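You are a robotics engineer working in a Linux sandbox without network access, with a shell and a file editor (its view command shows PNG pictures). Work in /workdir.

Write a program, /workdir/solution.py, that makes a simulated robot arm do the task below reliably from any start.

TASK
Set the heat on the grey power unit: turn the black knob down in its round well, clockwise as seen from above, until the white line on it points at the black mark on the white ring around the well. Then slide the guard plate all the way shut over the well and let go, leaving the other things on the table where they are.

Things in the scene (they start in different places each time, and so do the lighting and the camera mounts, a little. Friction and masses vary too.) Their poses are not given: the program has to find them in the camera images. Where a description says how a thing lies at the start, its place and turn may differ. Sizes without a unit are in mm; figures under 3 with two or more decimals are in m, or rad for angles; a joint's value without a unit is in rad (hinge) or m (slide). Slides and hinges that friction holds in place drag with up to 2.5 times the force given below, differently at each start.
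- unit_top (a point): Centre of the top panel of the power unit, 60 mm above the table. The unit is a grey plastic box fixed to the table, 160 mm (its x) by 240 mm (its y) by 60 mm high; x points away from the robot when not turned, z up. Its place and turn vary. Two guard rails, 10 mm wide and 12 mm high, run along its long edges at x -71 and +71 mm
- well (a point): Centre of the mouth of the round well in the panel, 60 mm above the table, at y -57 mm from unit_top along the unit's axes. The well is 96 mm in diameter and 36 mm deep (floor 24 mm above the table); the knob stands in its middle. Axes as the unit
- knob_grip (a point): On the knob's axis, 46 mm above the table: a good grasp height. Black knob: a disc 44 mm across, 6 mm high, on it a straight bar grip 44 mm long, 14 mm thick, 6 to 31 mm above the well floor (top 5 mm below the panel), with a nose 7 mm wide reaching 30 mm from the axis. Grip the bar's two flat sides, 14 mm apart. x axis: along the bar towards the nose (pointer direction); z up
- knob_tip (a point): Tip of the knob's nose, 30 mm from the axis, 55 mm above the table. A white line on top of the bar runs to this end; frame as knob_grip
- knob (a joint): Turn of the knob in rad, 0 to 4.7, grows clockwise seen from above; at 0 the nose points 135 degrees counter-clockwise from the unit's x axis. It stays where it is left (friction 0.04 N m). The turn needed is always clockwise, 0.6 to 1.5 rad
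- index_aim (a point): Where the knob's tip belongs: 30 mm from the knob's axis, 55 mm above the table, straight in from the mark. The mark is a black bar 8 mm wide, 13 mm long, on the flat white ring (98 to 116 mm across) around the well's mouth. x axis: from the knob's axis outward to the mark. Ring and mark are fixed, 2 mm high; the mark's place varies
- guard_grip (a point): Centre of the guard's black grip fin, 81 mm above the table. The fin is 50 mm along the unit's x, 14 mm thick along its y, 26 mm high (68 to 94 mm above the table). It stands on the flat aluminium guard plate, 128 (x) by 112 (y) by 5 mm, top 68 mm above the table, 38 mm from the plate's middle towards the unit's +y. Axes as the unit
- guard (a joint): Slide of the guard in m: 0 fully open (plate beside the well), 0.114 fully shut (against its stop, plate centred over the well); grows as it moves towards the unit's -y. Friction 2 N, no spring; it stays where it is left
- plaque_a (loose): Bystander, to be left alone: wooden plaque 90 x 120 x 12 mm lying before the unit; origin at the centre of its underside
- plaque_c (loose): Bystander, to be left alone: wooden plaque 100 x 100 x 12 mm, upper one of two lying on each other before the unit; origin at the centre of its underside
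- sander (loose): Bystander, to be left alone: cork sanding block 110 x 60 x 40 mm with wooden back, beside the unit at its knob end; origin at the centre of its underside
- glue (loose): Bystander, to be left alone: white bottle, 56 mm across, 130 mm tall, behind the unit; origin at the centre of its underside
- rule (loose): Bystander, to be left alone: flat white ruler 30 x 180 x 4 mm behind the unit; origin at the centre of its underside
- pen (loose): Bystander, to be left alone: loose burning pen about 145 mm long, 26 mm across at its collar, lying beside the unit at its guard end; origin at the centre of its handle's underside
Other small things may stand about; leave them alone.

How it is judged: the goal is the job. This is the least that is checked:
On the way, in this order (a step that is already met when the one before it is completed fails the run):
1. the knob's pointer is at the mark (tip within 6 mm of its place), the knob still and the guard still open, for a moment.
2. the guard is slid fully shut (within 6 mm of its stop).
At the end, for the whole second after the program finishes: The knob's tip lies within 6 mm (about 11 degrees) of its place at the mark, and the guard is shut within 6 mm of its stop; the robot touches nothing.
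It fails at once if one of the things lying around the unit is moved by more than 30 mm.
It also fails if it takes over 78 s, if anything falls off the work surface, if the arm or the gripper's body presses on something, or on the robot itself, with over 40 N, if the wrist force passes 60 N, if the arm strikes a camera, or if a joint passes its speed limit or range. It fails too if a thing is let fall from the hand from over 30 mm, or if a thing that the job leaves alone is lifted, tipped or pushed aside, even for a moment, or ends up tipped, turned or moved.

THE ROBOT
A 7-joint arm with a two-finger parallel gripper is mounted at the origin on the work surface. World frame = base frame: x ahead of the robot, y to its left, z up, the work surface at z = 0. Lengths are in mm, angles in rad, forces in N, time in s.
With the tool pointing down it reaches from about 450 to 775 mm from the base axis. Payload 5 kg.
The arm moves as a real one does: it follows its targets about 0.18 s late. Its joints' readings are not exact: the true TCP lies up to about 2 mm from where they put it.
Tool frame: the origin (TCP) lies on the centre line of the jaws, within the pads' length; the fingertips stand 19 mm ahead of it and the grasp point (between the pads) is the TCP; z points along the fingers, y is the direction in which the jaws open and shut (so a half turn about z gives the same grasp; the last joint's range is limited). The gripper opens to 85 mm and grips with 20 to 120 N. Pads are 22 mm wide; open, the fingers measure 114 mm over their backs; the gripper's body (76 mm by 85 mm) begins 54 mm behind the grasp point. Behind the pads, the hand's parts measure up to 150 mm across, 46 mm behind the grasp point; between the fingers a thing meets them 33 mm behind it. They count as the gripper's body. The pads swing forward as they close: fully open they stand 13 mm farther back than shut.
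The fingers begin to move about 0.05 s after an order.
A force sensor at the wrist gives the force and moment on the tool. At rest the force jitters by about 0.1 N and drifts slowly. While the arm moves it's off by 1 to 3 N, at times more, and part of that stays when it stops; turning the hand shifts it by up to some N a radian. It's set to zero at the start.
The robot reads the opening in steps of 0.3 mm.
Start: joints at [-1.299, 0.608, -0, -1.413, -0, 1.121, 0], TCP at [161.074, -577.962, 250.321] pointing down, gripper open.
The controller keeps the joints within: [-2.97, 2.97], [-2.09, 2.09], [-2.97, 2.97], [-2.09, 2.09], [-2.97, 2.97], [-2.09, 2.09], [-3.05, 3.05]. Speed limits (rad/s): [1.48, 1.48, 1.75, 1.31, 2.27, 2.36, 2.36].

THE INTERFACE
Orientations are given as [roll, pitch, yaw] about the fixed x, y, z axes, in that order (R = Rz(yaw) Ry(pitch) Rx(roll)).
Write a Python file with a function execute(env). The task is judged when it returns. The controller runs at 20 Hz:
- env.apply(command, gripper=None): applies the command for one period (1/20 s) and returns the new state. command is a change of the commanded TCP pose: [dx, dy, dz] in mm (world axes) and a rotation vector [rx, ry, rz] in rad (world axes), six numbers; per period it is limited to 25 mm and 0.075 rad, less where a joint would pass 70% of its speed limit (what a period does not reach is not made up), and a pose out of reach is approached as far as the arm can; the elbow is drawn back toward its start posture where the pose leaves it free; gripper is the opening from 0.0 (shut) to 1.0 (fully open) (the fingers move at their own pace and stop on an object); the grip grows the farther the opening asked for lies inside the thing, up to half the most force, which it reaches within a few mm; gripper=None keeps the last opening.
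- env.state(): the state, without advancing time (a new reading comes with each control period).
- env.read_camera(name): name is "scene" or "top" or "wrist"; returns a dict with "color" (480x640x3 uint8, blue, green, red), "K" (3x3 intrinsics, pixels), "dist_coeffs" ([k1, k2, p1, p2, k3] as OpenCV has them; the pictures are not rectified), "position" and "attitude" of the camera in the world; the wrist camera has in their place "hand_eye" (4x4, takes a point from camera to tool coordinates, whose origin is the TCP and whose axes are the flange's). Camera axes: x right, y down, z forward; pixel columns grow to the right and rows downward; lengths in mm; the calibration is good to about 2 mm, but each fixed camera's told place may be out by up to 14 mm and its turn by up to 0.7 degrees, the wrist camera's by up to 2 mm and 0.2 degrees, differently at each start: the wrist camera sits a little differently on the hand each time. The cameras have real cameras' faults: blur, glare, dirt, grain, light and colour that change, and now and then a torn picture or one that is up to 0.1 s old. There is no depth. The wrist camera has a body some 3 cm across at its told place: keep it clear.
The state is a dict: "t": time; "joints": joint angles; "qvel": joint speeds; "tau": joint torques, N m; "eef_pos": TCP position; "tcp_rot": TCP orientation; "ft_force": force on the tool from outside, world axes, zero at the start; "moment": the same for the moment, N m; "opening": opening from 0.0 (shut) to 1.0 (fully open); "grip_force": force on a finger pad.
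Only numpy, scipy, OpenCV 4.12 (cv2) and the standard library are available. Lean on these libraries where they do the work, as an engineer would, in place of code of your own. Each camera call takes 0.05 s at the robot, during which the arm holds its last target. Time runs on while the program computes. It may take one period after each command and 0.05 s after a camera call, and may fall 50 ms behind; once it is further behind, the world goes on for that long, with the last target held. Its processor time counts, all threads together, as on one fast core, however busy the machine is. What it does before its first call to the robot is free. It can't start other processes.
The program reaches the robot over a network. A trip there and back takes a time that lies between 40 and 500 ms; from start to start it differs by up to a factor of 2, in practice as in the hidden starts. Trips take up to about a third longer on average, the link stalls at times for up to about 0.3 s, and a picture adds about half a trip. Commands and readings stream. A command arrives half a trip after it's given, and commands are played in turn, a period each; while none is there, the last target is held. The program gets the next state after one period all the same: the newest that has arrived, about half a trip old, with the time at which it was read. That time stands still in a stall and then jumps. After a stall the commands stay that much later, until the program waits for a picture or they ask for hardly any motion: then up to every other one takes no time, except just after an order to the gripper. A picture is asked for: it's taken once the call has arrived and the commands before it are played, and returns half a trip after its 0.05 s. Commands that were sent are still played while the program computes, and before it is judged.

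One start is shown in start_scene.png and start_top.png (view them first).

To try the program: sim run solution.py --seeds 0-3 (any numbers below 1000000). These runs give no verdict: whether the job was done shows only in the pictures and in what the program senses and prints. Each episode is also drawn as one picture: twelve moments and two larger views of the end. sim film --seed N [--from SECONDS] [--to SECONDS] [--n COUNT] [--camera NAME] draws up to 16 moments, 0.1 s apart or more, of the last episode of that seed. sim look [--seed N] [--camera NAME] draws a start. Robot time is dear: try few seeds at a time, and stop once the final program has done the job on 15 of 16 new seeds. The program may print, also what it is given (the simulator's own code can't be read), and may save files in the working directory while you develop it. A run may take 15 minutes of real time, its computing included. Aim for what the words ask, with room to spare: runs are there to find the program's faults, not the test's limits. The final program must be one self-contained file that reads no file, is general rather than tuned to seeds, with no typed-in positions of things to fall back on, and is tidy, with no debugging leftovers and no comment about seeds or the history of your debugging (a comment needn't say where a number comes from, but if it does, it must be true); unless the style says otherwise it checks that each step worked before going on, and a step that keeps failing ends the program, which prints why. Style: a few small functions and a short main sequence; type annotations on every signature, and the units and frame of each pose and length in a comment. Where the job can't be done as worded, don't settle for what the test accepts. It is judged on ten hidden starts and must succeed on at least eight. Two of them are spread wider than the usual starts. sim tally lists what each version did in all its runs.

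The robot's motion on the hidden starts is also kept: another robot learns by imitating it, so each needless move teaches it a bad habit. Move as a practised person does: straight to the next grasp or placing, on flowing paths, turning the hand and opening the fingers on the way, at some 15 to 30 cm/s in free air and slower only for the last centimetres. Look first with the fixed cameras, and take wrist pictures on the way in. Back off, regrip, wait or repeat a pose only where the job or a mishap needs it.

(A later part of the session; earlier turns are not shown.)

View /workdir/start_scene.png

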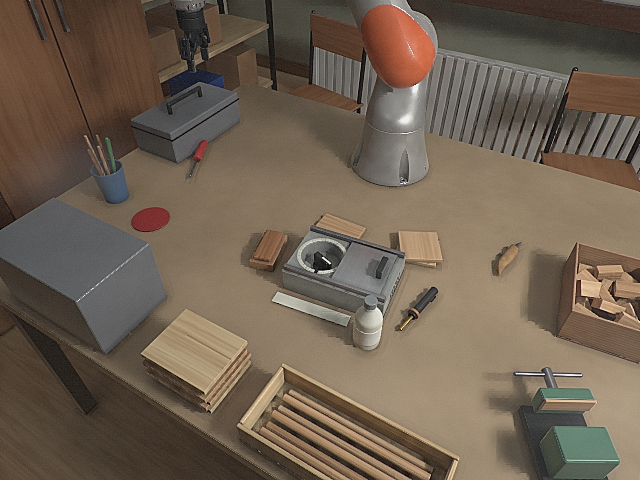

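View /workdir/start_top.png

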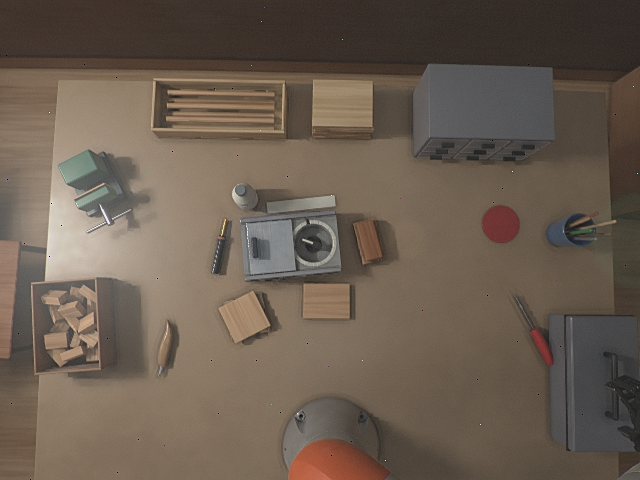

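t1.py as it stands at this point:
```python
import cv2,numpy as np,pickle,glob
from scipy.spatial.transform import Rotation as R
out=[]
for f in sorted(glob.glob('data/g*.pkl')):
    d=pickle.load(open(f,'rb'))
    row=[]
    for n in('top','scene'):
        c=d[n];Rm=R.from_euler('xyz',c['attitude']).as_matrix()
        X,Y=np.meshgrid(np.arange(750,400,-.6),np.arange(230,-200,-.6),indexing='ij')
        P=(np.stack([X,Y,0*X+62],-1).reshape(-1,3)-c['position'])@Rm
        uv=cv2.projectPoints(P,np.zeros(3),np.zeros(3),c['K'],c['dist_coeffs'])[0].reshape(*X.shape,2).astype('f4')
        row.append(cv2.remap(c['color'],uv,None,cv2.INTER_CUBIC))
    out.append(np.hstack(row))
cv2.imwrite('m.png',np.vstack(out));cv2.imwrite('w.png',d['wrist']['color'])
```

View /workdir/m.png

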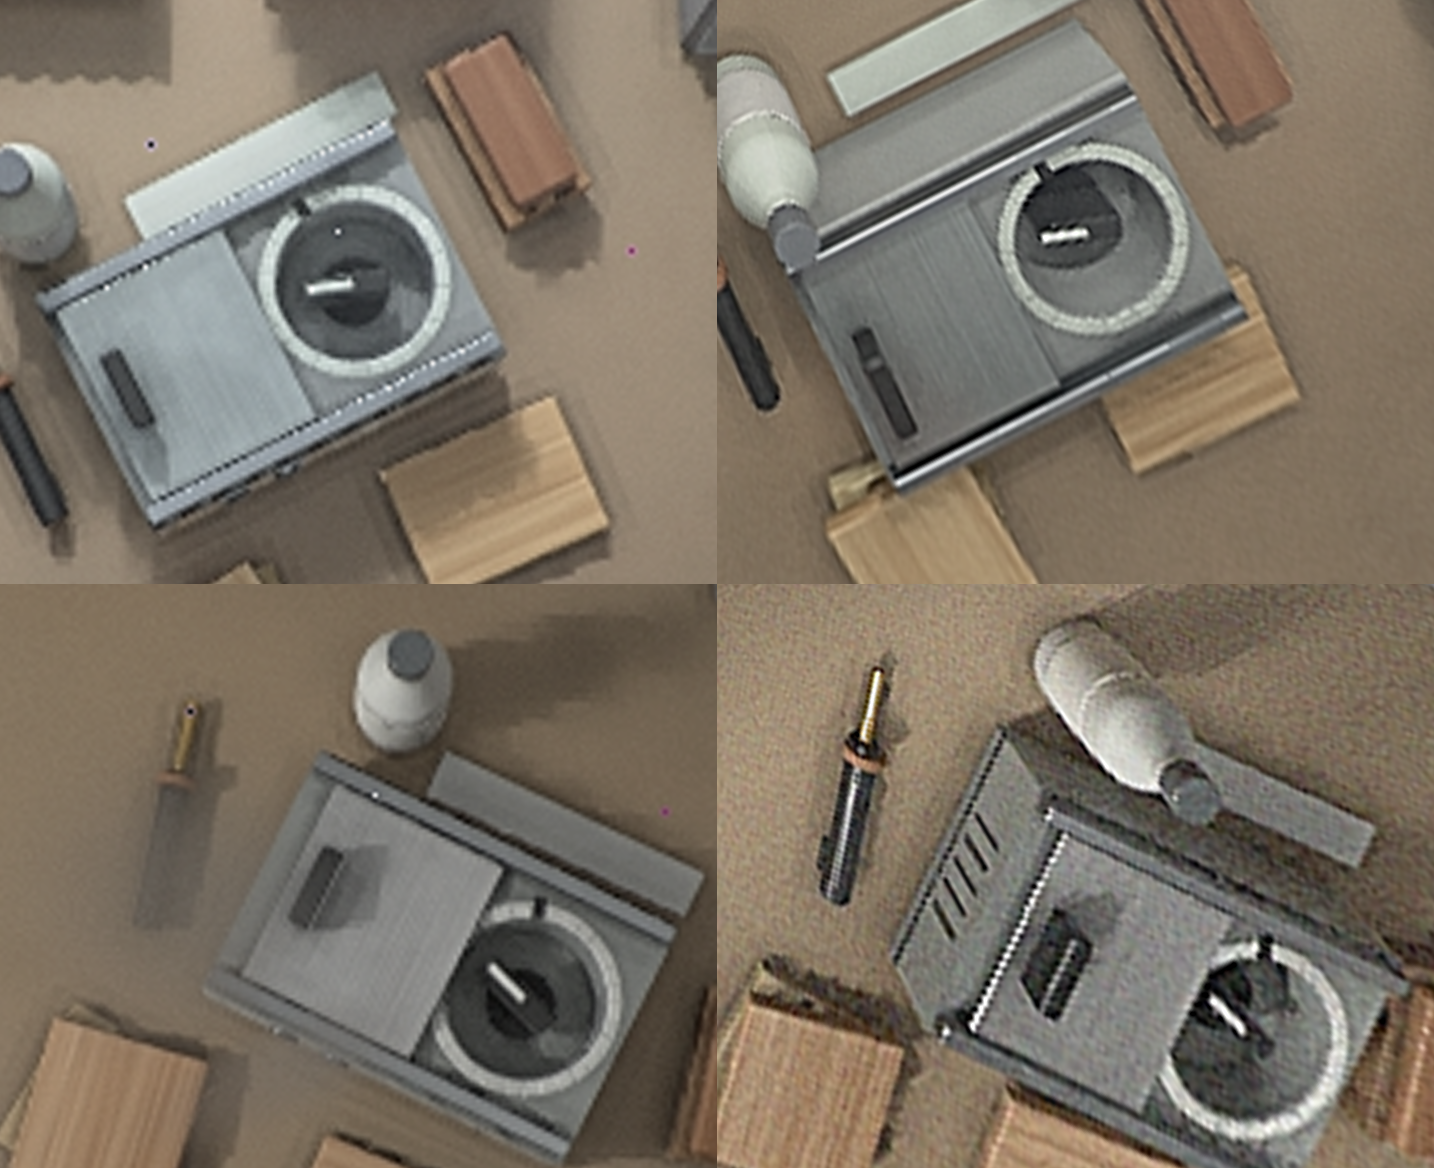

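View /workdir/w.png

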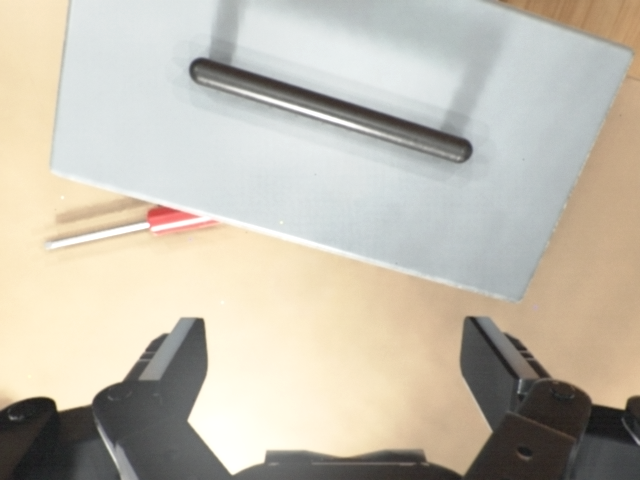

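```bash
cd /workdir; cat > vis.py <<'E'
from dataclasses import dataclass
from typing import Any
import cv2
import numpy as np
from scipy.spatial.transform import Rotation
Array=np.ndarray
RING_Z, RING_IN, RING_OUT = 62.0, 49.0, 58.0
BAR_Z=55.0; FIN_Z=94.0; PLATE_Z=68.0; FIN_OPEN=152.0

@dataclass
class View:
    grey: Array
    K: Array
    rot: Array
    pos: Array
    def sample(self, xy, z):
        pts = np.concatenate([xy, np.full(xy.shape[:-1] + (1,), z)], -1)
        uvw = (pts - self.pos) @ (self.rot @ self.K.T)
        uv = (uvw[..., :2] / uvw[..., 2:]).astype(np.float32)
        out = cv2.remap(self.grey, uv.reshape(-1, uv.shape[-2], 2), None, cv2.INTER_LINEAR, borderMode=cv2.BORDER_REPLICATE)
        return out.reshape(xy.shape[:-1])

def make_view(shot, state=None):
    grey = cv2.cvtColor(shot["color"], cv2.COLOR_BGR2GRAY).astype(np.float32)
    grey = cv2.undistort(grey, shot["K"], shot["dist_coeffs"])
    if "hand_eye" in shot:
        tool = Rotation.from_euler("xyz", state["tcp_rot"]).as_matrix()
        return View(grey, shot["K"], tool @ shot["hand_eye"][:3, :3], state["eef_pos"] + tool @ shot["hand_eye"][:3, 3])
    return View(grey, shot["K"], Rotation.from_euler("xyz", shot["attitude"]).as_matrix(), shot["position"])

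def heading(a):
    return np.stack([np.cos(a), np.sin(a)], -1)

def patch(centre, angles, along, across):
    u, v = (g.ravel()[:, None] for g in np.meshgrid(along, across))
    return centre + u * heading(angles)[..., None, :] + v * heading(angles + np.pi / 2)[..., None, :]

def find_ring(view, lo, hi, step=2.0):
    grid = np.stack(np.meshgrid(np.arange(lo[0], hi[0], step), np.arange(lo[1], hi[1], step), indexing="ij"), -1)
    plan = np.log(view.sample(grid, RING_Z) + 20)
    n = int(64 / step)
    r = step * np.hypot(*np.mgrid[-n:n + 1, -n:n + 1])
    model = np.interp(r, [20,26,RING_IN - 2, RING_IN + 1, RING_OUT - 1, RING_OUT + 2], [-.6,-.4,-.4, 1, 1, .3]).astype(np.float32)
    mask=((r<=64)&(r>34)).astype(np.float32)
    score = np.nan_to_num(cv2.matchTemplate(plan, model, cv2.TM_CCOEFF_NORMED, mask=mask),posinf=0,neginf=0)
    i, j = np.unravel_index(score.argmax(), score.shape)
    s2=score.copy(); s2[max(i-15,0):i+15,max(j-15,0):j+15]=0
    return grid[i + n, j + n], float(score[i, j]), float(s2.max())

ANG=np.radians(np.arange(0,360,.5))
def find_pointer(view, c):
    along=np.arange(8,28.,1.5)
    s=view.sample(patch(c,ANG,along,np.array([-1,0,1.])),BAR_Z).mean(1)
    return ANG[s.argmax()], s.max()/np.median(s)

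def find_fin(view,c):
    best=[]
    A=ANG[::2]
    ds=np.arange(FIN_OPEN-40,FIN_OPEN+5,2.)
    across=np.linspace(-21,21,7)
    for d in ds:
        fin=view.sample(patch(c,A,d+np.array([-4,0,4.]),across),FIN_Z).mean(1)
        sides=[view.sample(patch(c,A,d+np.array(o),across),FIN_Z).mean(1) for o in ([-12,-16.],[12,16.])]
        sides+=[view.sample(patch(c,A,d+np.array([-4,0,4.]),np.array(o)),FIN_Z).mean(1) for o in ([-30,-34.],[30,34.])]
        best.append(np.mean(np.log((np.array(sides)+10)/(fin+10)).clip(None,1.0),0)+np.min(np.log((np.array(sides)+10)/(fin+10)),0))
    best=np.array(best);i,j=np.unravel_index(best.argmax(),best.shape)
    b2=np.roll(best,-j,1)[:,20:-20].max()
    return A[j]-np.pi/2, FIN_OPEN-ds[i], best.max(), b2
E
cat > t2.py <<'E'
from vis import *
import pickle,glob,time
d=pickle.load(open(sorted(glob.glob('data/g*.pkl'))[0],'rb'))
for i in range(1,13):
    sh=dict(d['top']);sh['color']=cv2.imread(f'pics/look_{i}.png')
    t=time.process_time()
    v=make_view(sh);c,s,s2=find_ring(v,(250,-550),(900,550));p,q=find_pointer(v,c);f=find_fin(v,c)
    print(i,c,'%.2f %.2f'%(s,s2),'ptr %.0f %.1f'%(np.degrees(p),q),'yaw %.0f'%np.degrees(f[0]),np.round(f[1:],2),time.process_time()-t)
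E
python3 t2.py
cat > grab2.py <<'E'
import sys; sys.path.insert(0,'/workdir')
from vis import *
import pickle,time
def wrap(a): return (a+np.pi)%(2*np.pi)-np.pi
def execute(env):
    s=env.state(); d={'top':env.read_camera('top'),'log':[]}
    v=make_view(d['top']);c,sc,_=find_ring(v,(250,-550),(900,550));p,q=find_pointer(v,c);f=find_fin(v,c)
    print(c,sc,p,q,f)
    cur=np.r_[s['eef_pos'],s['tcp_rot'][2]]
    def go(nxt,g):
        nonlocal cur
        dd=nxt-cur;st=env.apply(np.r_[dd[:3],0,0,dd[3]],g);cur=nxt;d['log'].append((cur,st));return st
    pol=lambda p:np.r_[np.hypot(*p[:2]),np.arctan2(p[1],p[0]),p[2:]]
    a,b=pol(cur),pol(np.r_[c,160,wrap(p)])
    for t in np.linspace(0,1,76)[1:]:
        u=t**3*(10-15*t+6*t*t);w=a+(b-a)*u
        go(np.r_[w[0]*heading(w[1]),w[2:]],36/85)
    for i in range(14): st=go(cur,36/85)
    print(st['eef_pos'],st['tcp_rot'],cur,st['joints'])
    d['w1']=(env.read_camera('wrist'),env.state())
    a=cur.copy()
    for t in np.linspace(0,1,12)[1:]: go(a-[0,0,40*t*t*(3-2*t),0],36/85)
    for i in range(10): st=go(cur,36/85)
    d['w2']=(env.read_camera('wrist'),env.state())
    pickle.dump(d,open(f'/workdir/data/h{time.time_ns()}.pkl','wb'))
E
```

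```text
1 [ 540. -390.] 0.84 0.78 ptr 142 1.0 yaw 174 [0.   1.01 0.75] 0.16780773599999999
2 [ 556. -430.] 0.84 0.79 ptr 82 1.0 yaw 172 [-2.   1.1  0.3] 0.06764246699999998
3 [ 532. -416.] 0.84 0.77 ptr 49 1.0 yaw 173 [0.   1.18 0.53] 0.05928491899999999
4 [ 560. -396.] 0.84 0.81 ptr 26 1.0 yaw 175 [-2.    0.69  0.6 ] 0.06465828499999993
5 [ 540. -400.] 0.83 0.80 ptr 77 1.1 yaw 173 [-4.    0.86  0.62] 0.06353700400000006
6 [ 538. -432.] 0.83 0.80 ptr 148 1.0 yaw 173 [-4.    1.02  0.38] 0.06813227300000002
7 [ 538. -392.] 0.85 0.78 ptr 174 1.0 yaw 172 [0.   1.09 0.47] 0.06507828199999999
8 [ 556. -396.] 0.82 0.75 ptr 17 1.1 yaw 175 [-2.   0.9  0.6] 0.06024439399999992
9 [ 520. -174.] 0.78 0.32 ptr 42 3.3 yaw -28 [16.    1.52  0.34] 0.05934142600000003
10 [ 546. -416.] 0.83 0.75 ptr 358 1.0 yaw 176 [0.   0.56 0.34] 0.059714252999999884
11 [524.  46.] 0.83 0.63 ptr 38 4.0 yaw -25 [12.    1.53  0.51] 0.05950607600000013
12 [598.  98.] 0.82 0.80 ptr 66 3.1 yaw 7 [14.    1.23  0.82] 0.05682259099999998
```

```bash
cd /workdir; python3 - <<'E'
s=open('vis.py').read()
a=s.index('    model = np.interp');b=s.index('    i, j = np.unravel')
s=s[:a]+'''    def band(a,b):
        k=((r>=a)&(r<=b)).astype(np.float32); return cv2.matchTemplate(plan,k/k.sum(),cv2.TM_CCORR)
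    ring,inner,outer,disc=band(51,56),band(38,45),band(60,64),band(12,20)
    score=np.minimum(np.minimum(ring-inner,ring-disc),3*(ring-outer))
'''+s[b:]
open('vis.py','w').write(s)
E
python3 t2.py
```

```text
1 [504.  24.] 0.73 0.19 ptr 69 3.7 yaw -2 [14.    1.09  0.52] 0.11202905699999999
2 [574. -42.] 0.69 0.14 ptr 69 3.4 yaw 7 [4.   1.17 0.34] 0.06466699500000006
3 [494.   2.] 0.71 0.18 ptr 56 3.6 yaw -1 [12.    1.19  0.44] 0.061375256000000045
4 [502.  -8.] 0.73 0.20 ptr 78 3.5 yaw 1 [16.    1.2   0.74] 0.058198618000000035
5 [ 498. -108.] 0.72 0.16 ptr 66 3.8 yaw 5 [4.   1.49 0.4 ] 0.05956443
6 [460. -20.] 0.73 0.16 ptr 58 3.7 yaw -1 [8.   1.41 0.32] 0.05765150099999983
7 [450. 226.] 0.71 0.24 ptr 114 3.8 yaw 37 [8.  1.2 0.7] 0.05954807700000009
8 [ 508. -108.] 0.68 0.22 ptr 96 3.1 yaw 13 [10.    1.35  0.5 ] 0.060838777000000066
9 [ 520. -172.] 0.66 0.18 ptr 38 3.3 yaw -28 [18.    1.56  0.33] 0.06155630599999995
10 [466. -54.] 0.57 0.11 ptr 54 2.4 yaw -2 [12.    0.87  0.36] 0.05988546699999997
11 [524.  48.] 0.76 0.19 ptr 33 4.0 yaw -25 [14.    1.54  0.51] 0.05878697799999988
12 [598.  98.] 0.67 0.17 ptr 66 3.1 yaw 7 [14.    1.23  0.82] 0.05879834699999997
```

```bash
cd /workdir; sim run grab2.py --seeds 0-1;sim run grab2.py --seeds 8-11; python3 -c "
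import cv2,numpy as np,pickle,glob
ds=[pickle.load(open(f,'rb')) for f in sorted(glob.glob('data/h*'))]
ims=[d['w1'][0]['color'] for d in ds]+[d['w2'][0]['color'] for d in ds[:3]]
cv2.imwrite('m.png',np.vstack([np.hstack(ims[r*3:r*3+3]) for r in range(3)]))
for c,s in ds[0]['log'][30:92:2]: print(np.round(s['t'],2),np.round(c,2),np.round(s['eef_pos'],2),np.round(s['ft_force'],1),round(s['opening']*85,1))
"
```

View /workdir/m.png

```text
seed 0: ran (7.33 s)
  peaks (forces smoothed over 0.04 s; joint_speed as a share of its limit): {'wrist_N': 0.79, 'joint_speed': 0.28}
  printed:
    [500. -84.] 0.7531461715698242 0.6981317007977318 4.162313 (np.float64(-0.47123889803846897), np.float64(12.0), np.float32(0.85012597), np.float32(0.5287131))
    [499.99058988 -83.99006961 159.98783178] [-3.14156971e+00  3.10414307e-05  6.98140423e-01] [500.        -84.        160.          0.6981317] [-0.36043371  0.56228366  0.25302104 -1.78944561 -0.18480035  0.81296992
     -0.71542009]
seed 1: ran (7.26 s)
  peaks (forces smoothed over 0.04 s; joint_speed as a share of its limit): {'wrist_N': 0.77, 'joint_speed': 0.33}
  printed:
    [582.  18.] 0.7073216438293457 1.7278759594743862 2.8768065 (np.float64(0.4886921905584125), np.float64(2.0), np.float32(1.2052183), np.float32(0.31803378))
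    [581.9792528   17.99791323 159.9758474 ] [-3.14151504e+00  7.06628750e-06  1.72563439e+00] [582.          18.         160.           1.72787596] [-0.19455726  0.709864    0.33162202 -1.54368313 -0.26728504  0.93306922
     -1.50310455]
seed 0 drawn, picture: /workdir/pics/film_4_0.png
seed 1 drawn, picture: /workdir/pics/film_4_1.png
2 run
seed 8: ran (7.38 s)
  peaks (forces smoothed over 0.04 s; joint_speed as a share of its limit): {'wrist_N': 0.88, 'joint_speed': 0.42}
  printed:
    [450. 190.] 0.7059059143066406 2.0856684561332237 3.674174 (np.float64(0.6806784082777884), np.float64(8.0), np.float32(1.1905779), np.float32(0.7057043))
    [449.98428994 189.99543626 159.9774849 ] [-3.14151652e+00  1.86643035e-05  1.97042195e+00] [450.         190.         160.           2.08566846] [ 0.06011588  0.55569646  0.43618162 -1.84608921 -0.31345782  0.80791159
     -1.31289563]
seed 9: ran (7.27 s)
  peaks (forces smoothed over 0.04 s; joint_speed as a share of its limit): {'wrist_N': 0.79, 'joint_speed': 0.33}
  printed:
    [ 530. -122.] 0.6729955673217773 1.6755160819145565 2.851117 (np.float64(0.22689280275926293), np.float64(10.0), np.float32(1.3383143), np.float32(0.48247984))
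    [ 529.97845525 -121.99358457  159.97104881] [-3.14152829e+00 -1.20844525e-05  1.67549658e+00] [ 530.         -122.          160.            1.67551608] [-0.46986969  0.63912056  0.33597495 -1.67264235 -0.25933956  0.87398719
     -1.70342412]
seed 10: ran (7.25 s)
  peaks (forces smoothed over 0.04 s; joint_speed as a share of its limit): {'wrist_N': 0.77, 'joint_speed': 0.22}
  printed:
    [ 514. -198.] 0.6677370071411133 0.7504915783575618 3.3355772 (np.float64(-0.45378560551852565), np.float64(14.0), np.float32(1.5088259), np.float32(0.38109896))
    [ 513.98791778 -197.99294498  159.99090619] [-3.14155994e+00  2.62428416e-05  7.50483430e-01] [ 514.         -198.          160.            0.75049158] [-0.53810095  0.63934007  0.23646253 -1.64986644 -0.18326656  0.8742076
     -0.97919667]
seed 11: ran (7.31 s)
  peaks (forces smoothed over 0.04 s; joint_speed as a share of its limit): {'wrist_N': 0.79, 'joint_speed': 0.27}
  printed:
    [466. -58.] 0.42801332473754883 1.064650843716541 1.8835027 (np.float64(0.0), np.float64(10.0), np.float32(0.8531697), np.float32(0.35449022))
    [465.99011824 -58.00140084 159.99474948] [-3.14155878e+00  3.62880934e-05  1.06465252e+00] [466.         -58.         160.           1.06465084] [-0.38642954  0.50494381  0.32820114 -1.90248125 -0.22595714  0.76995591
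     -0.99786736]
seed 8 drawn, picture: /workdir/pics/film_8_8.png
seed 9 drawn, picture: /workdir/pics/film_8_9.png
seed 10 drawn, picture: /workdir/pics/film_8_10.png
seed 11 drawn, picture: /workdir/pics/film_8_11.png
4 run
1.68 [ 347.4  -449.76  219.55   -0.62] [ 293.27 -498.87  229.54] [-1.3 -0.6 -0.4] 35.9
1.78 [ 368.35 -426.92  215.23   -0.52] [ 314.55 -481.07  225.73] [-3.1  0.4 -0.5] 35.9
1.88 [ 388.34 -402.5   210.79   -0.42] [ 335.97 -461.24  221.7 ] [-0.2 -0.8 -0.6] 35.9
1.98 [ 4.0702e+02 -3.7681e+02  2.0629e+02 -3.3000e-01] [ 357.11 -439.51  217.49] [-0.8 -1.1 -0. ] 35.9
2.08 [ 4.2409e+02 -3.5023e+02  2.0178e+02 -2.3000e-01] [ 377.54 -416.07  213.13] [-1.1 -0.6 -0.2] 35.9
2.18 [ 4.3935e+02 -3.2317e+02  1.9730e+02 -1.3000e-01] [ 396.85 -391.2   208.69] [-2.2 -0.2 -0.7] 35.9
2.28 [ 4.5267e+02 -2.9607e+02  1.9292e+02 -3.0000e-02] [ 414.74 -365.25  204.21] [0.6 1.3 0.5] 35.9
2.38 [ 4.6401e+02 -2.6936e+02  1.8867e+02  6.0000e-02] [ 430.94 -338.59  199.74] [-1.7 -1.3 -1.2] 35.9
2.48 [ 4.7340e+02 -2.4347e+02  1.8461e+02  1.5000e-01] [ 445.28 -311.63  195.34] [-1.5 -0.8 -0.8] 35.9
2.58 [ 4.8096e+02 -2.1881e+02  1.8078e+02  2.4000e-01] [ 457.68 -284.83  191.04] [-1.3 -0.4  0.1] 35.9
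2.68 [ 4.8686e+02 -1.9571e+02  1.7721e+02  3.2000e-01] [ 468.12 -258.6   186.91] [-1.2 -0.4 -1.3] 35.9
2.78 [ 4.9129e+02 -1.7450e+02  1.7394e+02  3.9000e-01] [ 476.69 -233.37  182.98] [ 0.8 -0.3 -2.3] 35.9
2.88 [ 4.9450e+02 -1.5539e+02  1.7101e+02  4.5000e-01] [ 483.5  -209.5   179.29] [-0.8 -1.8  0.1] 35.9
2.98 [ 496.71 -138.57  168.42    0.51] [ 488.74 -187.32  175.88] [-1.2 -1.8  0.3] 35.9
3.08 [ 498.16 -124.14  166.2     0.56] [ 492.64 -167.11  172.78] [-0.3  1.1  0.7] 35.9
3.18 [ 499.05 -112.13  164.35    0.6 ] [ 495.42 -149.05  170.02] [-1.4 -1.3 -0.7] 35.9
3.28 [ 499.55 -102.52  162.87    0.63] [ 497.3  -133.32  167.6 ] [-0.7 -0.9 -0.5] 35.9
3.38 [499.81 -95.19 161.74   0.66] [ 498.51 -119.97  165.55] [-1.3 -0.7 -0.8] 35.9
3.48 [499.93 -89.98 160.93   0.68] [ 499.23 -109.    163.86] [-1.3  0.3 -0.6] 35.9
3.58 [499.98 -86.63 160.41   0.69] [ 499.65 -100.35  162.54] [-1.3 -0.8 -0.3] 35.9
3.68 [499.99 -84.81 160.13   0.7 ] [499.84 -93.87 161.53] [-1.3 -0.8 -0.1] 35.9
3.78 [500.   -84.11 160.02   0.7 ] [499.94 -89.37 160.83] [-1.3 -1.3  0.3] 35.9
3.88 [500.  -84.  160.    0.7] [499.97 -86.55 160.39] [-1.  -1.2 -0.3] 35.9
3.98 [500.  -84.  160.    0.7] [499.98 -85.05 160.16] [-1.7 -0.9  0.1] 35.9
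4.08 [500.  -84.  160.    0.7] [499.98 -84.38 160.05] [-1.5 -1.  -0.1] 35.9
4.18 [500.  -84.  160.    0.7] [499.98 -84.13 160.01] [-1.4 -1.  -0.3] 35.9
4.28 [500.  -84.  160.    0.7] [499.99 -84.05 159.99] [-1.2 -0.9 -0.4] 35.9
4.38 [500.  -84.  160.    0.7] [499.99 -84.01 159.99] [-1.3 -1.1 -0.3] 35.9
4.48 [500.  -84.  160.    0.7] [499.99 -84.   159.99] [-1.3 -0.9 -0.3] 35.9
4.58 [500.  -84.  160.    0.7] [499.99 -83.99 159.99] [-1.2 -0.9 -0.3] 35.9
4.87 [500.   -84.   156.51   0.7 ] [500.   -83.99 160.  ] [-1.4 -1.1 -0.2] 35.9
```

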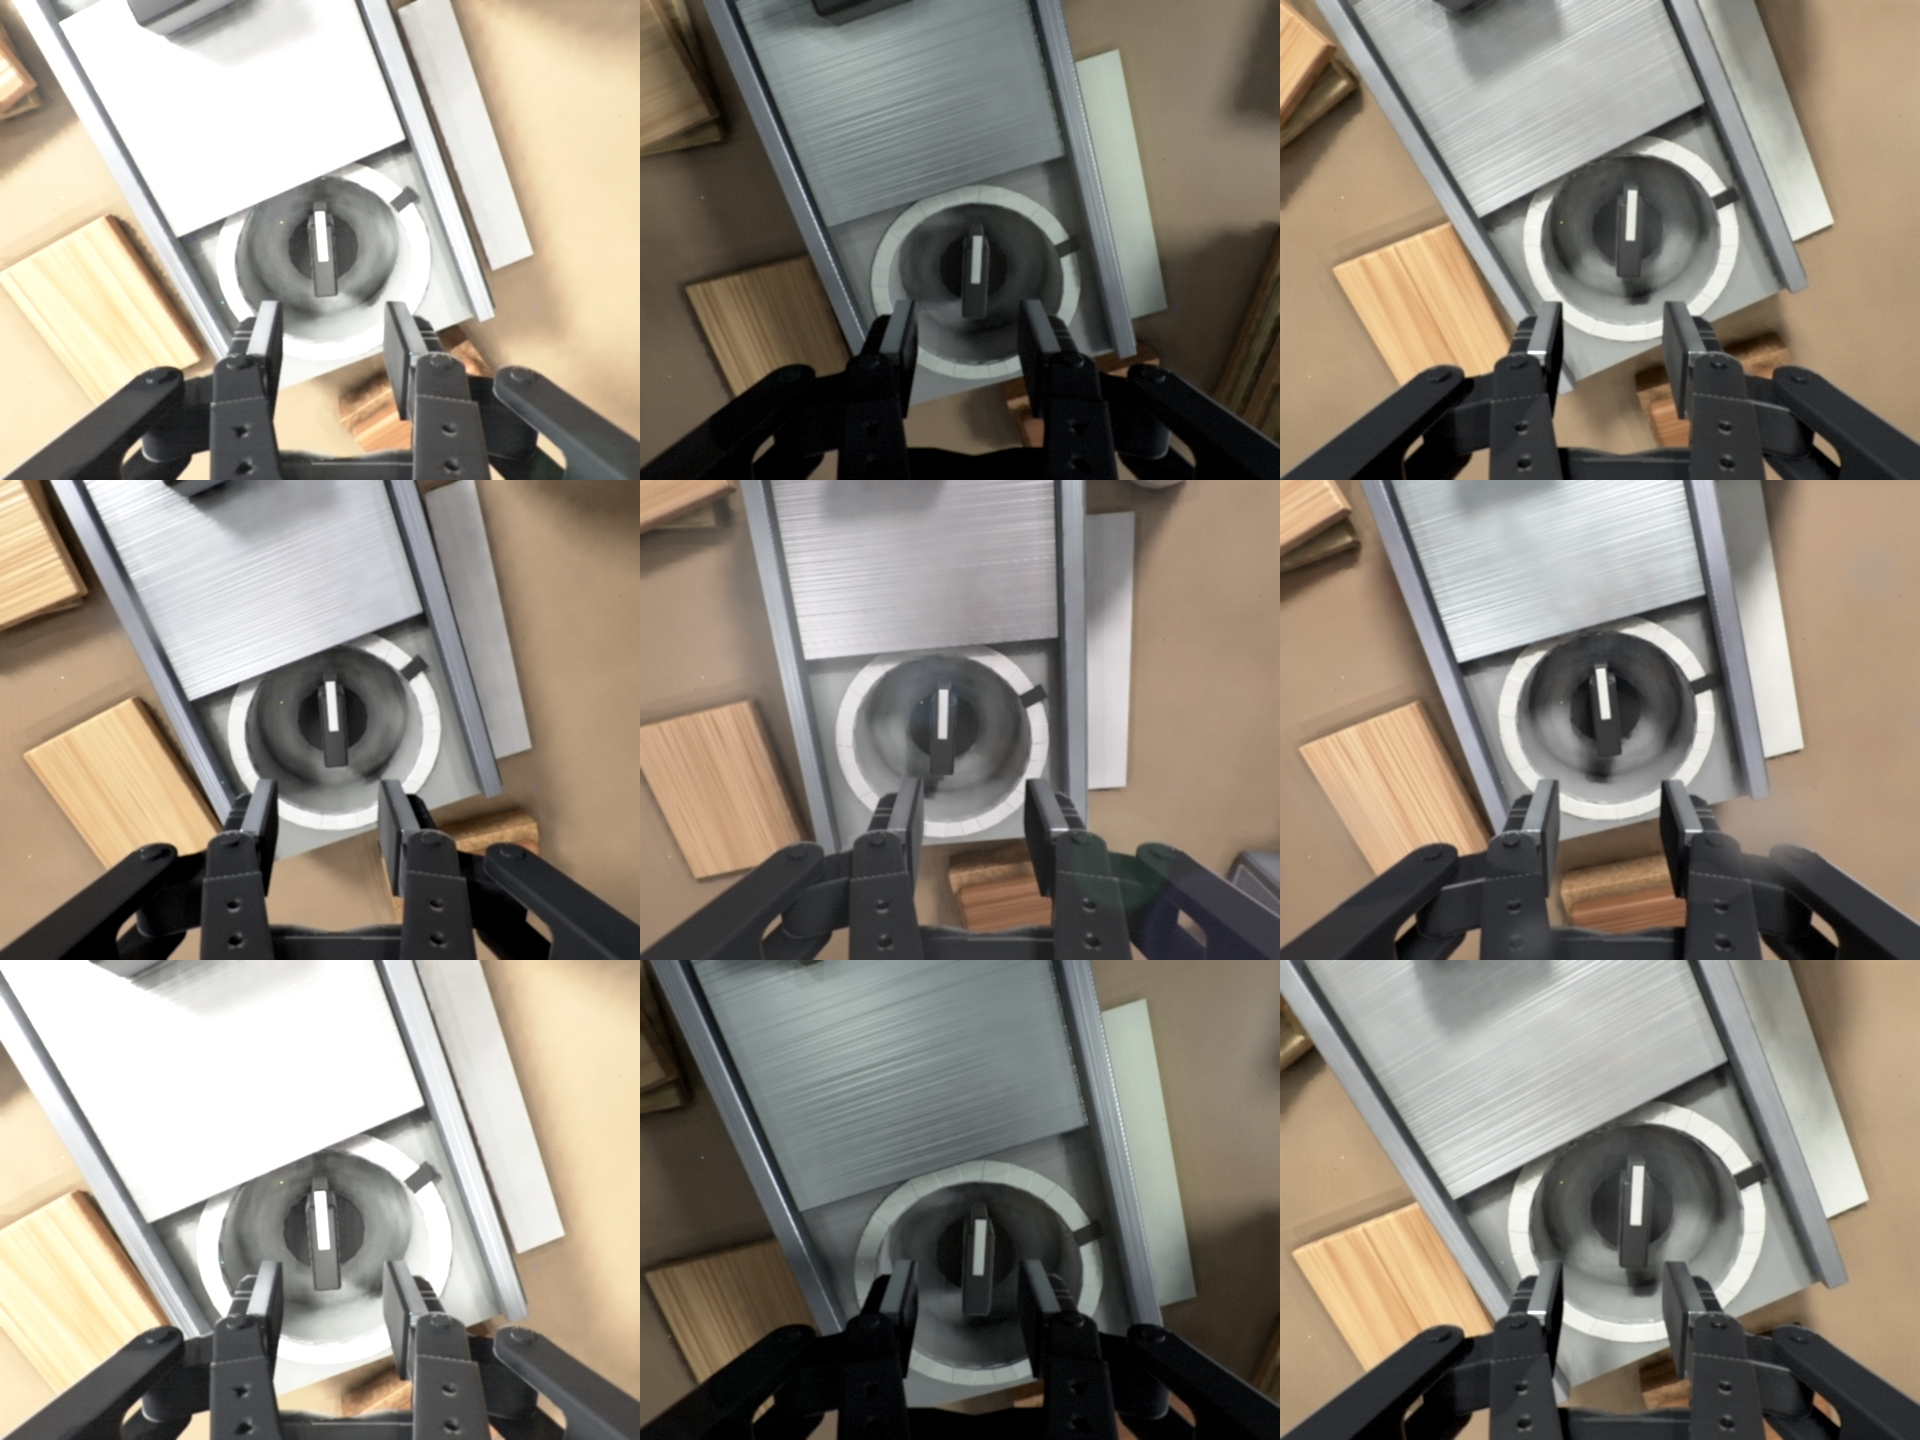

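```bash
cd /workdir; cat > solution.py <<'E'
"""Turn the power unit's knob to its mark, then slide the guard shut.

Lengths are in mm, angles in rad, forces in N, times in s. Positions are in the world
frame and headings are counter-clockwise from world x, unless a comment says otherwise.
The tool always points down, so a pose is [x, y, z, yaw] of the TCP in the world frame,
where yaw is the heading of the tool's x axis, the side that carries the wrist camera.
"""
from dataclasses import dataclass
from typing import Any, Iterator

import cv2
import numpy as np
from scipy.interpolate import BPoly
from scipy.ndimage import gaussian_filter1d
from scipy.optimize import least_squares
from scipy.spatial.transform import Rotation

Array = np.ndarray

# The unit: heights above the table, mm.
BAR_Z, RING_Z, PLATE_Z, RAIL_Z, FIN_Z = 55.0, 62.0, 68.0, 72.0, 94.0
RING_IN, RING_OUT = 49.0, 58.0  # radii of the white ring, mm
FIN_OPEN, FIN_SHUT = 152.0, 38.0  # from the well's axis to the fin along the unit's y, mm
EDGE_TO_FIN = 94.0  # from the guard's leading edge to the fin along the unit's y, mm
THICKNESS = 14.0  # of the knob's bar and of the fin, mm

# The hand: TCP heights above the table and jaw openings, mm.
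LOOK_Z = 160.0
KNOB_GRASP_Z = 56.0  # keeps the fingertips clear of the knob's disc
FIN_GRASP_Z = 94.0  # keeps the fingertips clear of the guard plate
LOOK_BACK = 25.0  # mm against the tool's x: shows the whole ring above the fingers
STROKE, JAWS_OPEN, JAWS_GRIP = 85.0, 36.0, 11.5

PERIOD = 0.05  # s
SPEED, TURN_RATE = 280.0, 1.35  # in free air, mm/s and rad/s
WRIST_RANGE = 2.7  # usable yaw to either side of the arm's own heading, rad
AIM_TOLERANCE = np.radians(4.0)  # between pointer and mark
BUMP_FORCE, STOP_FORCE = 25.0, 8.0  # N
TRIES = 3


class StepFailed(Exception):
    """A step did not work; the message says why."""


def heading(angle: float | Array) -> Array:
    """Unit vector(s) in the table's plane."""
    return np.stack([np.cos(angle), np.sin(angle)], -1)


def bearing(xy: Array) -> float:
    """Heading of a vector in the table's plane."""
    return float(np.arctan2(xy[1], xy[0]))


def wrap(angle: float, period: float = 2 * np.pi) -> float:
    """The equivalent angle nearest to zero."""
    return (angle + period / 2) % period - period / 2


# ---------------------------------------------------------------- seeing

@dataclass
class View:
    """An undistorted grey picture and the camera that took it."""
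    grey: Array
    K: Array  # intrinsics, pixels
    rot: Array  # camera axes in the world frame
    pos: Array  # camera position, world frame, mm

    def sample(self, xy: Array, z: float) -> Array:
        """Brightness at an (n, m, 2) array of world points, mm, at the height z."""
        uvw = (np.insert(xy, 2, z, axis=-1) - self.pos) @ (self.rot @ self.K.T)
        uv = (uvw[..., :2] / uvw[..., 2:]).astype(np.float32)
        return cv2.remap(self.grey, uv, None, cv2.INTER_LINEAR, borderMode=cv2.BORDER_REPLICATE)

    def mean(self, centre: Array, angles: Array, along: Array, across: Array, z: float) -> Array:
        """Mean brightness, per angle, of a patch (mm from centre) that is turned by it."""
        return self.sample(np.array([grid(centre, a, along, across).reshape(-1, 2) for a in angles]), z).mean(1)


@dataclass
class Unit:
    """What is known of the power unit."""
    well: Array  # [x, y] of the knob's axis, world frame, mm
    yaw: float  # heading of the unit's x axis
    fin: float  # from the well's axis to the fin along the unit's y, mm
    pointer: float  # heading of the knob's nose


def take_view(env: Any, name: str) -> View:
    """Take a picture; for the wrist camera the arm has to be at rest."""
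    shot = env.read_camera(name)
    grey = cv2.cvtColor(shot["color"], cv2.COLOR_BGR2GRAY).astype(np.float32)
    grey = cv2.undistort(grey, shot["K"], shot["dist_coeffs"])
    if name != "wrist":
        rot = Rotation.from_euler("xyz", shot["attitude"]).as_matrix()
        return View(grey, shot["K"], rot, shot["position"])
    state, mount = env.state(), shot["hand_eye"]
    tool = Rotation.from_euler("xyz", state["tcp_rot"]).as_matrix()
    return View(grey, shot["K"], tool @ mount[:3, :3], state["eef_pos"] + tool @ mount[:3, 3])


def grid(centre: Array, angle: float, along: Array, across: Array) -> Array:
    """World points [along, across, xy], mm, of a grid at centre whose first axis heads to angle."""
    c, s = np.cos(angle), np.sin(angle)
    return centre + along[:, None, None] * [c, s] + across[None, :, None] * [-s, c]


def polar(centre: Array, angles: Array, radii: Array) -> Array:
    """World points [angle, radius, xy], mm, around centre."""
    return centre + radii[None, :, None] * heading(angles)[:, None, :]


def find_ring(view: View, centre: Array, half_size: tuple[float, float], step: float) -> Array:
    """Centre [x, y] of the best bright ring around a dark well in a world-aligned box, mm."""
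    n = int((RING_OUT + 6) / step)
    points = grid(centre, 0.0, *(np.arange(-h - n * step, h + n * step, step) for h in half_size))
    plan = np.log(view.sample(points, RING_Z) + 20)
    radius = step * np.hypot(*np.mgrid[-n:n + 1, -n:n + 1])
    bands = [((radius >= a) & (radius <= b)).astype(np.float32)
             for a, b in ((12, 20), (38, 45), (RING_IN + 2, RING_OUT - 2), (60, 64))]
    knob, well, ring, panel = (cv2.matchTemplate(plan, b / b.sum(), cv2.TM_CCORR) for b in bands)
    score = np.min([ring - knob, ring - well, 3 * (ring - panel)], axis=0)
    if score.max() < 0.15:
        raise StepFailed("the white ring is not to be seen")
    i, j = np.unravel_index(score.argmax(), score.shape)
    return points[i + n, j + n]


def fit_ring(view: View, centre: Array) -> Array:
    """Refine the ring's centre [x, y], mm, on its inner and outer edges."""
    angles, offsets = np.radians(np.arange(0, 360, 3)), np.arange(-4.5, 4.6, 0.25)
    edges = []
    for radius, sign in ((RING_IN, 1), (RING_OUT, -1)):
        slope = sign * gaussian_filter1d(view.sample(polar(centre, angles, radius + offsets), RING_Z), 2, order=1)
        edges.append(centre + (radius + offsets[slope.argmax(1), None]) * heading(angles))

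    def misfit(p: Array) -> Array:  # p: centre x, y, inner and outer radius, mm
        return np.concatenate([np.linalg.norm(e - p[:2], axis=1) - r for e, r in zip(edges, p[2:])])

    fit = least_squares(misfit, [*centre, RING_IN, RING_OUT], loss="cauchy", f_scale=0.3)
    if np.mean(np.abs(fit.fun) < 0.6) < 0.4:
        raise StepFailed("the ring's edges do not form a circle")
    return fit.x[:2]


def find_pointer(view: View, well: Array) -> float:
    """Heading of the white line on the knob."""
    angles = np.radians(np.arange(0, 360, 0.5))
    light = view.sample(polar(well, angles, np.arange(12.0, 27.0)), BAR_Z).mean(1)
    light = gaussian_filter1d(light, 12, mode="wrap")
    if light.max() < 1.25 * np.median(light):
        raise StepFailed("the knob's white line is not to be seen")
    return wrap(angles[light.argmax()])


def find_mark(view: View, well: Array, expected: float, spread: float) -> float:
    """Heading of the black mark on the ring, within spread of the expected heading."""
    angles = expected + np.arange(-spread - 0.2, spread + 0.2, 0.005)
    light = np.log(view.sample(polar(well, angles, np.arange(RING_IN + 2, RING_OUT - 1)), RING_Z).mean(1) + 10)
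    light = gaussian_filter1d(light, 8)
    before, middle, after = light[:-60], light[30:-30], light[60:]
    if np.minimum(before - middle, after - middle).max() < 0.25:
        raise StepFailed("the black mark is not to be seen")
    return float(angles[30 + np.minimum(before - middle, after - middle).argmax()])


def find_fin(view: View, well: Array) -> tuple[float, float]:
    """The unit's yaw and the fin's distance from the well, mm: a dark bar on a light plate."""
    angles, radii = np.radians(np.arange(0, 360)), np.arange(FIN_OPEN - 56, FIN_OPEN + 22, 2.0)
    light = cv2.blur(view.sample(polar(well, angles, radii), FIN_Z), (5, 3))
    bar = np.log(cv2.blur(light, (1, 15)) + 10)
    ends = np.log(light[:, 7:-7] + 10)
    around = np.array([bar[:, :-14], bar[:, 14:], np.roll(ends, 13, 0), np.roll(ends, -13, 0)]) - bar[:, 7:-7]
    score = around.mean(0) + around.min(0)
    if score.max() < 0.35:
        raise StepFailed("the guard's fin is not to be seen")
    i, j = np.unravel_index(score.argmax(), score.shape)
    return wrap(angles[i] - np.pi / 2), float(radii[j + 7])


def fit_rails(view: View, well: Array, yaw: float) -> float:
    """Refine the unit's yaw: the one along which the rails' edges add up most sharply."""
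    def sharpness(angle: float) -> float:
        across, along = np.r_[-84:-58:0.5, 58:84:0.5], np.arange(-40.0, 70.0, 3.0)  # unit's x, y, mm
        profile = view.sample(grid(well, angle, across, along), RAIL_Z).mean(1).reshape(2, -1)
        return float(np.square(np.diff(profile)).sum())

    return float(max(yaw + np.radians(np.arange(-6, 6.1, 0.2)), key=sharpness))


def fit_guard(view: View, well: Array, yaw: float, fin: float) -> float:
    """Refine the fin's distance from the well, mm, on the guard plate's leading edge."""
    along, across = fin - EDGE_TO_FIN + np.arange(-7, 7.1, 0.25), np.r_[-60:-40, 41:61]  # unit's y, x, mm
    profile = view.sample(grid(well, yaw + np.pi / 2, along, across), PLATE_Z).mean(1)
    return float(along[np.abs(gaussian_filter1d(profile, 2, order=1)).argmax()] + EDGE_TO_FIN)


def locate_unit(env: Any) -> Unit:
    """Find the unit with the fixed cameras, anywhere in front of the robot."""
    for name in ("top", "scene") * TRIES:
        try:
            view = take_view(env, name)
            well = find_ring(view, np.array([550.0, 0.0]), (280.0, 500.0), 2.0)
            return Unit(well, *find_fin(view, well), find_pointer(view, well))
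        except StepFailed as error:
            why = error
    raise StepFailed(f"the fixed cameras do not show the unit: {why}")


def inspect_unit(env: Any, rough: Unit) -> tuple[Unit, float]:
    """Measure the unit from above with the wrist camera; also gives the mark's heading."""
    for _ in range(TRIES):
        try:
            view = take_view(env, "wrist")
            well = fit_ring(view, find_ring(view, rough.well, (40.0, 40.0), 1.0))
            yaw, pointer = fit_rails(view, well, rough.yaw), find_pointer(view, well)
            mark = find_mark(view, well, pointer - 0.6, 1.1)
            return Unit(well, yaw, fit_guard(view, well, yaw, rough.fin), pointer), mark
        except StepFailed as error:
            why = error
    raise StepFailed(f"the wrist camera does not show the unit: {why}")


# ---------------------------------------------------------------- moving

def curve(*poses: Array) -> Array:
    """Closely spaced poses along the Bezier curve with these control poses."""
    return BPoly(np.array(poses)[:, None, :], [0, 1])(np.linspace(0, 1, 100))


def timed(path: Array, speed: float, ramp_up: float, ramp_down: float) -> Iterator[Array]:
    """One pose per period along a path, at speed (mm/s) between smooth ramps (s)."""
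    steps = np.diff(path, axis=0)
    cost = np.maximum(np.linalg.norm(steps[:, :3], axis=1) / speed, np.abs(steps[:, 3]) / TURN_RATE)
    clock = np.r_[0, np.cumsum(cost + 1e-9)]
    duration = max(clock[-1] + (ramp_up + ramp_down) / 2, ramp_up + ramp_down)
    t = np.arange(PERIOD / 2, duration, PERIOD)
    pace = np.sin(np.pi / 2 * np.clip(np.minimum(t / ramp_up, (duration - t) / ramp_down), 0, 1)) ** 2
    for s in np.cumsum(pace) / pace.sum() * clock[-1]:
        yield np.array([np.interp(s, clock, column) for column in path.T])


class Arm:
    """Streams poses to the robot and keeps the commanded pose and the latest state."""

    def __init__(self, env: Any) -> None:
        self.env, self.state = env, env.state()
        self.pose = np.r_[self.state["eef_pos"], self.state["tcp_rot"][2]]

    def step(self, pose: Array, jaws: float | None = None) -> None:
        """Command a pose, and a jaw opening in mm, for one period."""
        dx, dy, dz, turn = pose - self.pose
        self.state = self.env.apply([dx, dy, dz, 0, 0, turn], None if jaws is None else jaws / STROKE)
        self.pose = pose

    def follow(self, path: Array, speed: float = SPEED, ramps: tuple[float, float] = (0.3, 0.4),
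               jaws: float | None = None) -> None:
        """Move along a path of poses; give up if the hand meets something."""
        calm = self.state["ft_force"]
        for pose in timed(path, speed, *ramps):
            self.step(pose, jaws)
            if np.linalg.norm(self.state["ft_force"] - calm) > BUMP_FORCE:
                raise StepFailed("the hand met with resistance")

    def settle(self, gap: float) -> None:
        """Hold the pose until the hand has caught up with it to within gap, mm."""
        for _ in range(30):
            turn = wrap(self.state["tcp_rot"][2] - self.pose[3])
            if np.linalg.norm(np.r_[self.state["eef_pos"] - self.pose[:3], RING_OUT * turn]) < gap:
                return
            self.step(self.pose)

    def grip(self) -> None:
        """Close the jaws and check that they hold a thing as thick as bar and fin are."""
        for _ in range(40):
            self.step(self.pose, JAWS_GRIP)
            if self.state["grip_force"] > 5 and self.holding():
                return
        raise StepFailed("the jaws did not close on the grip")

    def holding(self) -> bool:
        """Whether the jaws press on a thing as thick as bar and fin are."""
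        return self.state["grip_force"] > 2 and abs(self.state["opening"] * STROKE - THICKNESS) < 2.5

    def release(self) -> None:
        """Open the jaws until the pads are free."""
        for _ in range(30):
            self.step(self.pose, JAWS_OPEN)
            if self.state["opening"] * STROKE > THICKNESS + 3:
                return
        raise StepFailed("the jaws do not open")

    def lift(self) -> None:
        """Let go and rise straight up, clear of the unit."""
        self.release()
        self.follow(curve(self.pose, np.r_[self.pose[:2], LOOK_Z, self.pose[3]]), 200.0)


# ---------------------------------------------------------------- the job

def look_pose(unit: Unit) -> Array:
    """Pose above the knob, jaws in line with its bar, that leaves the wrist room for the turn."""
    radial = bearing(unit.well)
    yaw = wrap(unit.pointer - radial)
    if not 1.5 - WRIST_RANGE < yaw < WRIST_RANGE:
        yaw = wrap(yaw + np.pi)
    return np.r_[unit.well - LOOK_BACK * heading(radial + yaw), LOOK_Z, radial + yaw]


def swing_to(arm: Arm, goal: Array) -> None:
    """Sweep around the base to a pose, staying high at first and narrowing the jaws."""
    start, end = (np.r_[np.hypot(*p[:2]), bearing(p), p[2:]] for p in (arm.pose, goal))
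    middle = np.r_[(start[:2] + end[:2]) / 2, start[2], (start[3] + end[3]) / 2]
    path = curve(start, middle, end)  # radius, bearing, z, yaw
    arm.follow(np.c_[path[:, :1] * heading(path[:, 1]), path[:, 2:]], ramps=(0.5, 0.6), jaws=JAWS_OPEN)


def turn_knob(arm: Arm, unit: Unit, mark: float) -> None:
    """Reach into the well, take the knob by its bar and turn it to the mark."""
    yaw = arm.pose[3] + wrap(unit.pointer - arm.pose[3], np.pi)
    above, grasp = (np.r_[unit.well, z, yaw] for z in (LOOK_Z - 30, KNOB_GRASP_Z))
    arm.follow(curve(arm.pose, above, above, grasp), 200.0, (0.25, 0.5))
    arm.settle(10.0)
    arm.grip()
    arm.follow(curve(grasp, grasp + [0, 0, 0, wrap(mark - unit.pointer)]))
    arm.settle(1.0)
    if not arm.holding():
        raise StepFailed("the knob slipped from the jaws")
    arm.release()


def check_knob(arm: Arm, unit: Unit, mark: float) -> None:
    """Check with the wrist camera, from the grasp, that the pointer is at the mark."""
    view = take_view(arm.env, "wrist")
    well = fit_ring(view, unit.well)
    error = wrap(find_pointer(view, well) - find_mark(view, well, mark, 0.3))
    if abs(error) > AIM_TOLERANCE:
        raise StepFailed(f"the pointer is {np.degrees(error):.0f} degrees off the mark")


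def set_heat(arm: Arm, unit: Unit) -> Unit:
    """Bring the pointer to the mark; gives the unit as the wrist camera measured it."""
    swing_to(arm, look_pose(unit))
    for _ in range(TRIES):
        arm.settle(1.5)
        unit, mark = inspect_unit(arm.env, unit)
        if abs(wrap(mark - unit.pointer)) < AIM_TOLERANCE:
            return unit
        try:
            turn_knob(arm, unit, mark)
            check_knob(arm, unit, mark)
            return unit
        except StepFailed as error:
            why = error
            print(f"knob: {why}")
            arm.lift()
    raise StepFailed(f"the knob could not be set: {why}")


def slide_guard(arm: Arm, unit: Unit) -> None:
    """Hop over to the fin, take it and slide the guard until it meets its stop."""
    back = heading(unit.yaw + np.pi / 2)  # the unit's +y
    yaw = arm.pose[3] + wrap(unit.yaw - arm.pose[3], np.pi)
    grasp, shut = (np.r_[unit.well + d * back, FIN_GRASP_Z, yaw] for d in (unit.fin, FIN_SHUT))
    up, over = (np.r_[p[:2], LOOK_Z, p[3]] for p in (arm.pose, grasp))
    arm.follow(curve(arm.pose, up, up, over, over, grasp), ramps=(0.3, 0.5))
    arm.settle(8.0)
    calm = arm.state["ft_force"]
    arm.grip()
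    way = np.r_[-back, 0, 0]
    arm.follow(curve(grasp, shut - 3 * way), 160.0)
    for _ in range(30):
        if (arm.state["ft_force"] - calm)[:2] @ back > STOP_FORCE:
            return
        arm.step(arm.pose + 0.3 * way)
    raise StepFailed("the guard did not meet its stop")


def execute(env: Any) -> None:
    """Find the unit, set the heat, shut the guard and let go."""
    arm = Arm(env)
    try:
        unit = set_heat(arm, locate_unit(env))
        slide_guard(arm, unit)
        arm.lift()
        print("done: the pointer is at the mark and the guard is shut")
    except StepFailed as error:
        print(f"stopped: {error}")
E
cat > t3.py <<'E'
import solution as S, pickle,glob,time,numpy as np
class Env:
    def __init__(s,shot,st=None): s.shot,s.st=shot,st
    def read_camera(s,n): return s.shot
    def state(s): return s.st
D=np.degrees
for f in sorted(glob.glob('data/h*')):
    d=pickle.load(open(f,'rb'))
    t=time.process_time();u=S.locate_unit(Env(d['top']))
    print(u.well,D(u.yaw).round(1),u.fin,D(u.pointer).round(1),round(time.process_time()-t,3))
    for k in('w1','w2'):
        t=time.process_time();w,m=S.inspect_unit(Env(*d[k]),u)
        print('   ',w.well.round(1),D(w.yaw).round(1),w.fin,D(w.pointer).round(1),D(m).round(1),round(time.process_time()-t,3))
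for f in sorted(glob.glob('data/g*')):
    d=pickle.load(open(f,'rb'))
    for n in('top','scene'): print(n,S.locate_unit(Env(d[n])))
E
python3 t3.py
cat > dev.py <<'E'
import sys,pickle,time; sys.path.insert(0,'/workdir')
import numpy as np
import solution as S
class Log:
    def __init__(s,env): s.env=env;s.log=[];s.shots=[];s.ev=[]
    def state(s): return s.env.state()
    def apply(s,c,g=None):
        st=s.env.apply(c,g);s.log.append((np.array(c,float),g,st));return st
    def read_camera(s,n):
        r=s.env.read_camera(n);s.shots.append((n,r,s.env.state()));return r
def execute(env):
    L=Log(env)
    def trace(o,name):
        f=getattr(o,name)
        def g(*a,**k):
            r=f(*a,**k);L.ev.append((name,len(L.log),env.state()['t'],r));return r
        setattr(o,name,g)
    for n in('locate_unit','swing_to','inspect_unit','turn_knob','check_knob','slide_guard'): trace(S,n)
    for n in('grip','release','follow','settle'): trace(S.Arm,n)
    try: S.execute(L)
    finally:
        for e in L.ev:
            if e[3] is not None: print(e)
        L.ev=[(a,b,c,str(d)) for a,b,c,d in L.ev]
        for i in range(12): L.apply(np.zeros(6))
        L.read_camera('wrist');L.read_camera('top');L.read_camera('scene')
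        fn=f'/workdir/data/r{time.time_ns()}.pkl';print(fn)
        pickle.dump(dict(log=L.log,shots=L.shots,ev=L.ev),open(fn,'wb'))
E
```

```text
[500. -84.] -28.0 140.0 40.5 0.042
    [492.2 -87.1] -26.6 140.25 44.0 -8.7 0.042
    [492.2 -87.2] -26.6 140.25 43.5 -8.9 0.035
[582.  18.] 28.0 150.0 98.5 0.033
    [589.7  -2.5] 26.2 152.0 96.5 34.6 0.035
    [589.6  -2.5] 26.2 152.0 96.5 34.6 0.039
[466. -58.] -1.0 142.0 61.0 0.035
    [478.6 -60.3] -2.2 144.0 59.5 -1.5 0.032
    [478.5 -60.2] -2.2 143.75 59.0 -1.7 0.033
[ 514. -198.] -25.0 138.0 43.0 0.032
    [ 514.6 -201.7] -26.2 139.75 47.5 -5.2 0.034
    [ 514.7 -201.7] -26.2 139.75 47.5 -5.2 0.036
[ 530. -122.] 13.0 142.0 96.0 0.033
    [ 516.7 -130.1] 11.4 146.5 94.5 34.9 0.035
    [ 516.6 -130.2] 11.4 146.5 94.5 34.9 0.035
[450. 190.] 38.0 144.0 120.0 0.03
    [447.2 194.2] 38.2 145.75 119.5 45.6 0.035
    [447.1 194.1] 38.2 145.75 119.5 45.9 0.035
top Unit(well=array([582.,  18.]), yaw=np.float64(0.4886921905584125), fin=150.0, pointer=np.float64(1.7191493132144142))
scene Unit(well=array([608.,   4.]), yaw=np.float64(0.5410520681182422), fin=150.0, pointer=np.float64(1.8325957145940457))
top Unit(well=array([500., -84.]), yaw=np.float64(-0.48869219055841207), fin=140.0, pointer=np.float64(0.7068583470577035))
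scene Unit(well=array([476., -88.]), yaw=np.float64(-0.5235987755982991), fin=158.0, pointer=np.float64(0.6894050545377599))
```

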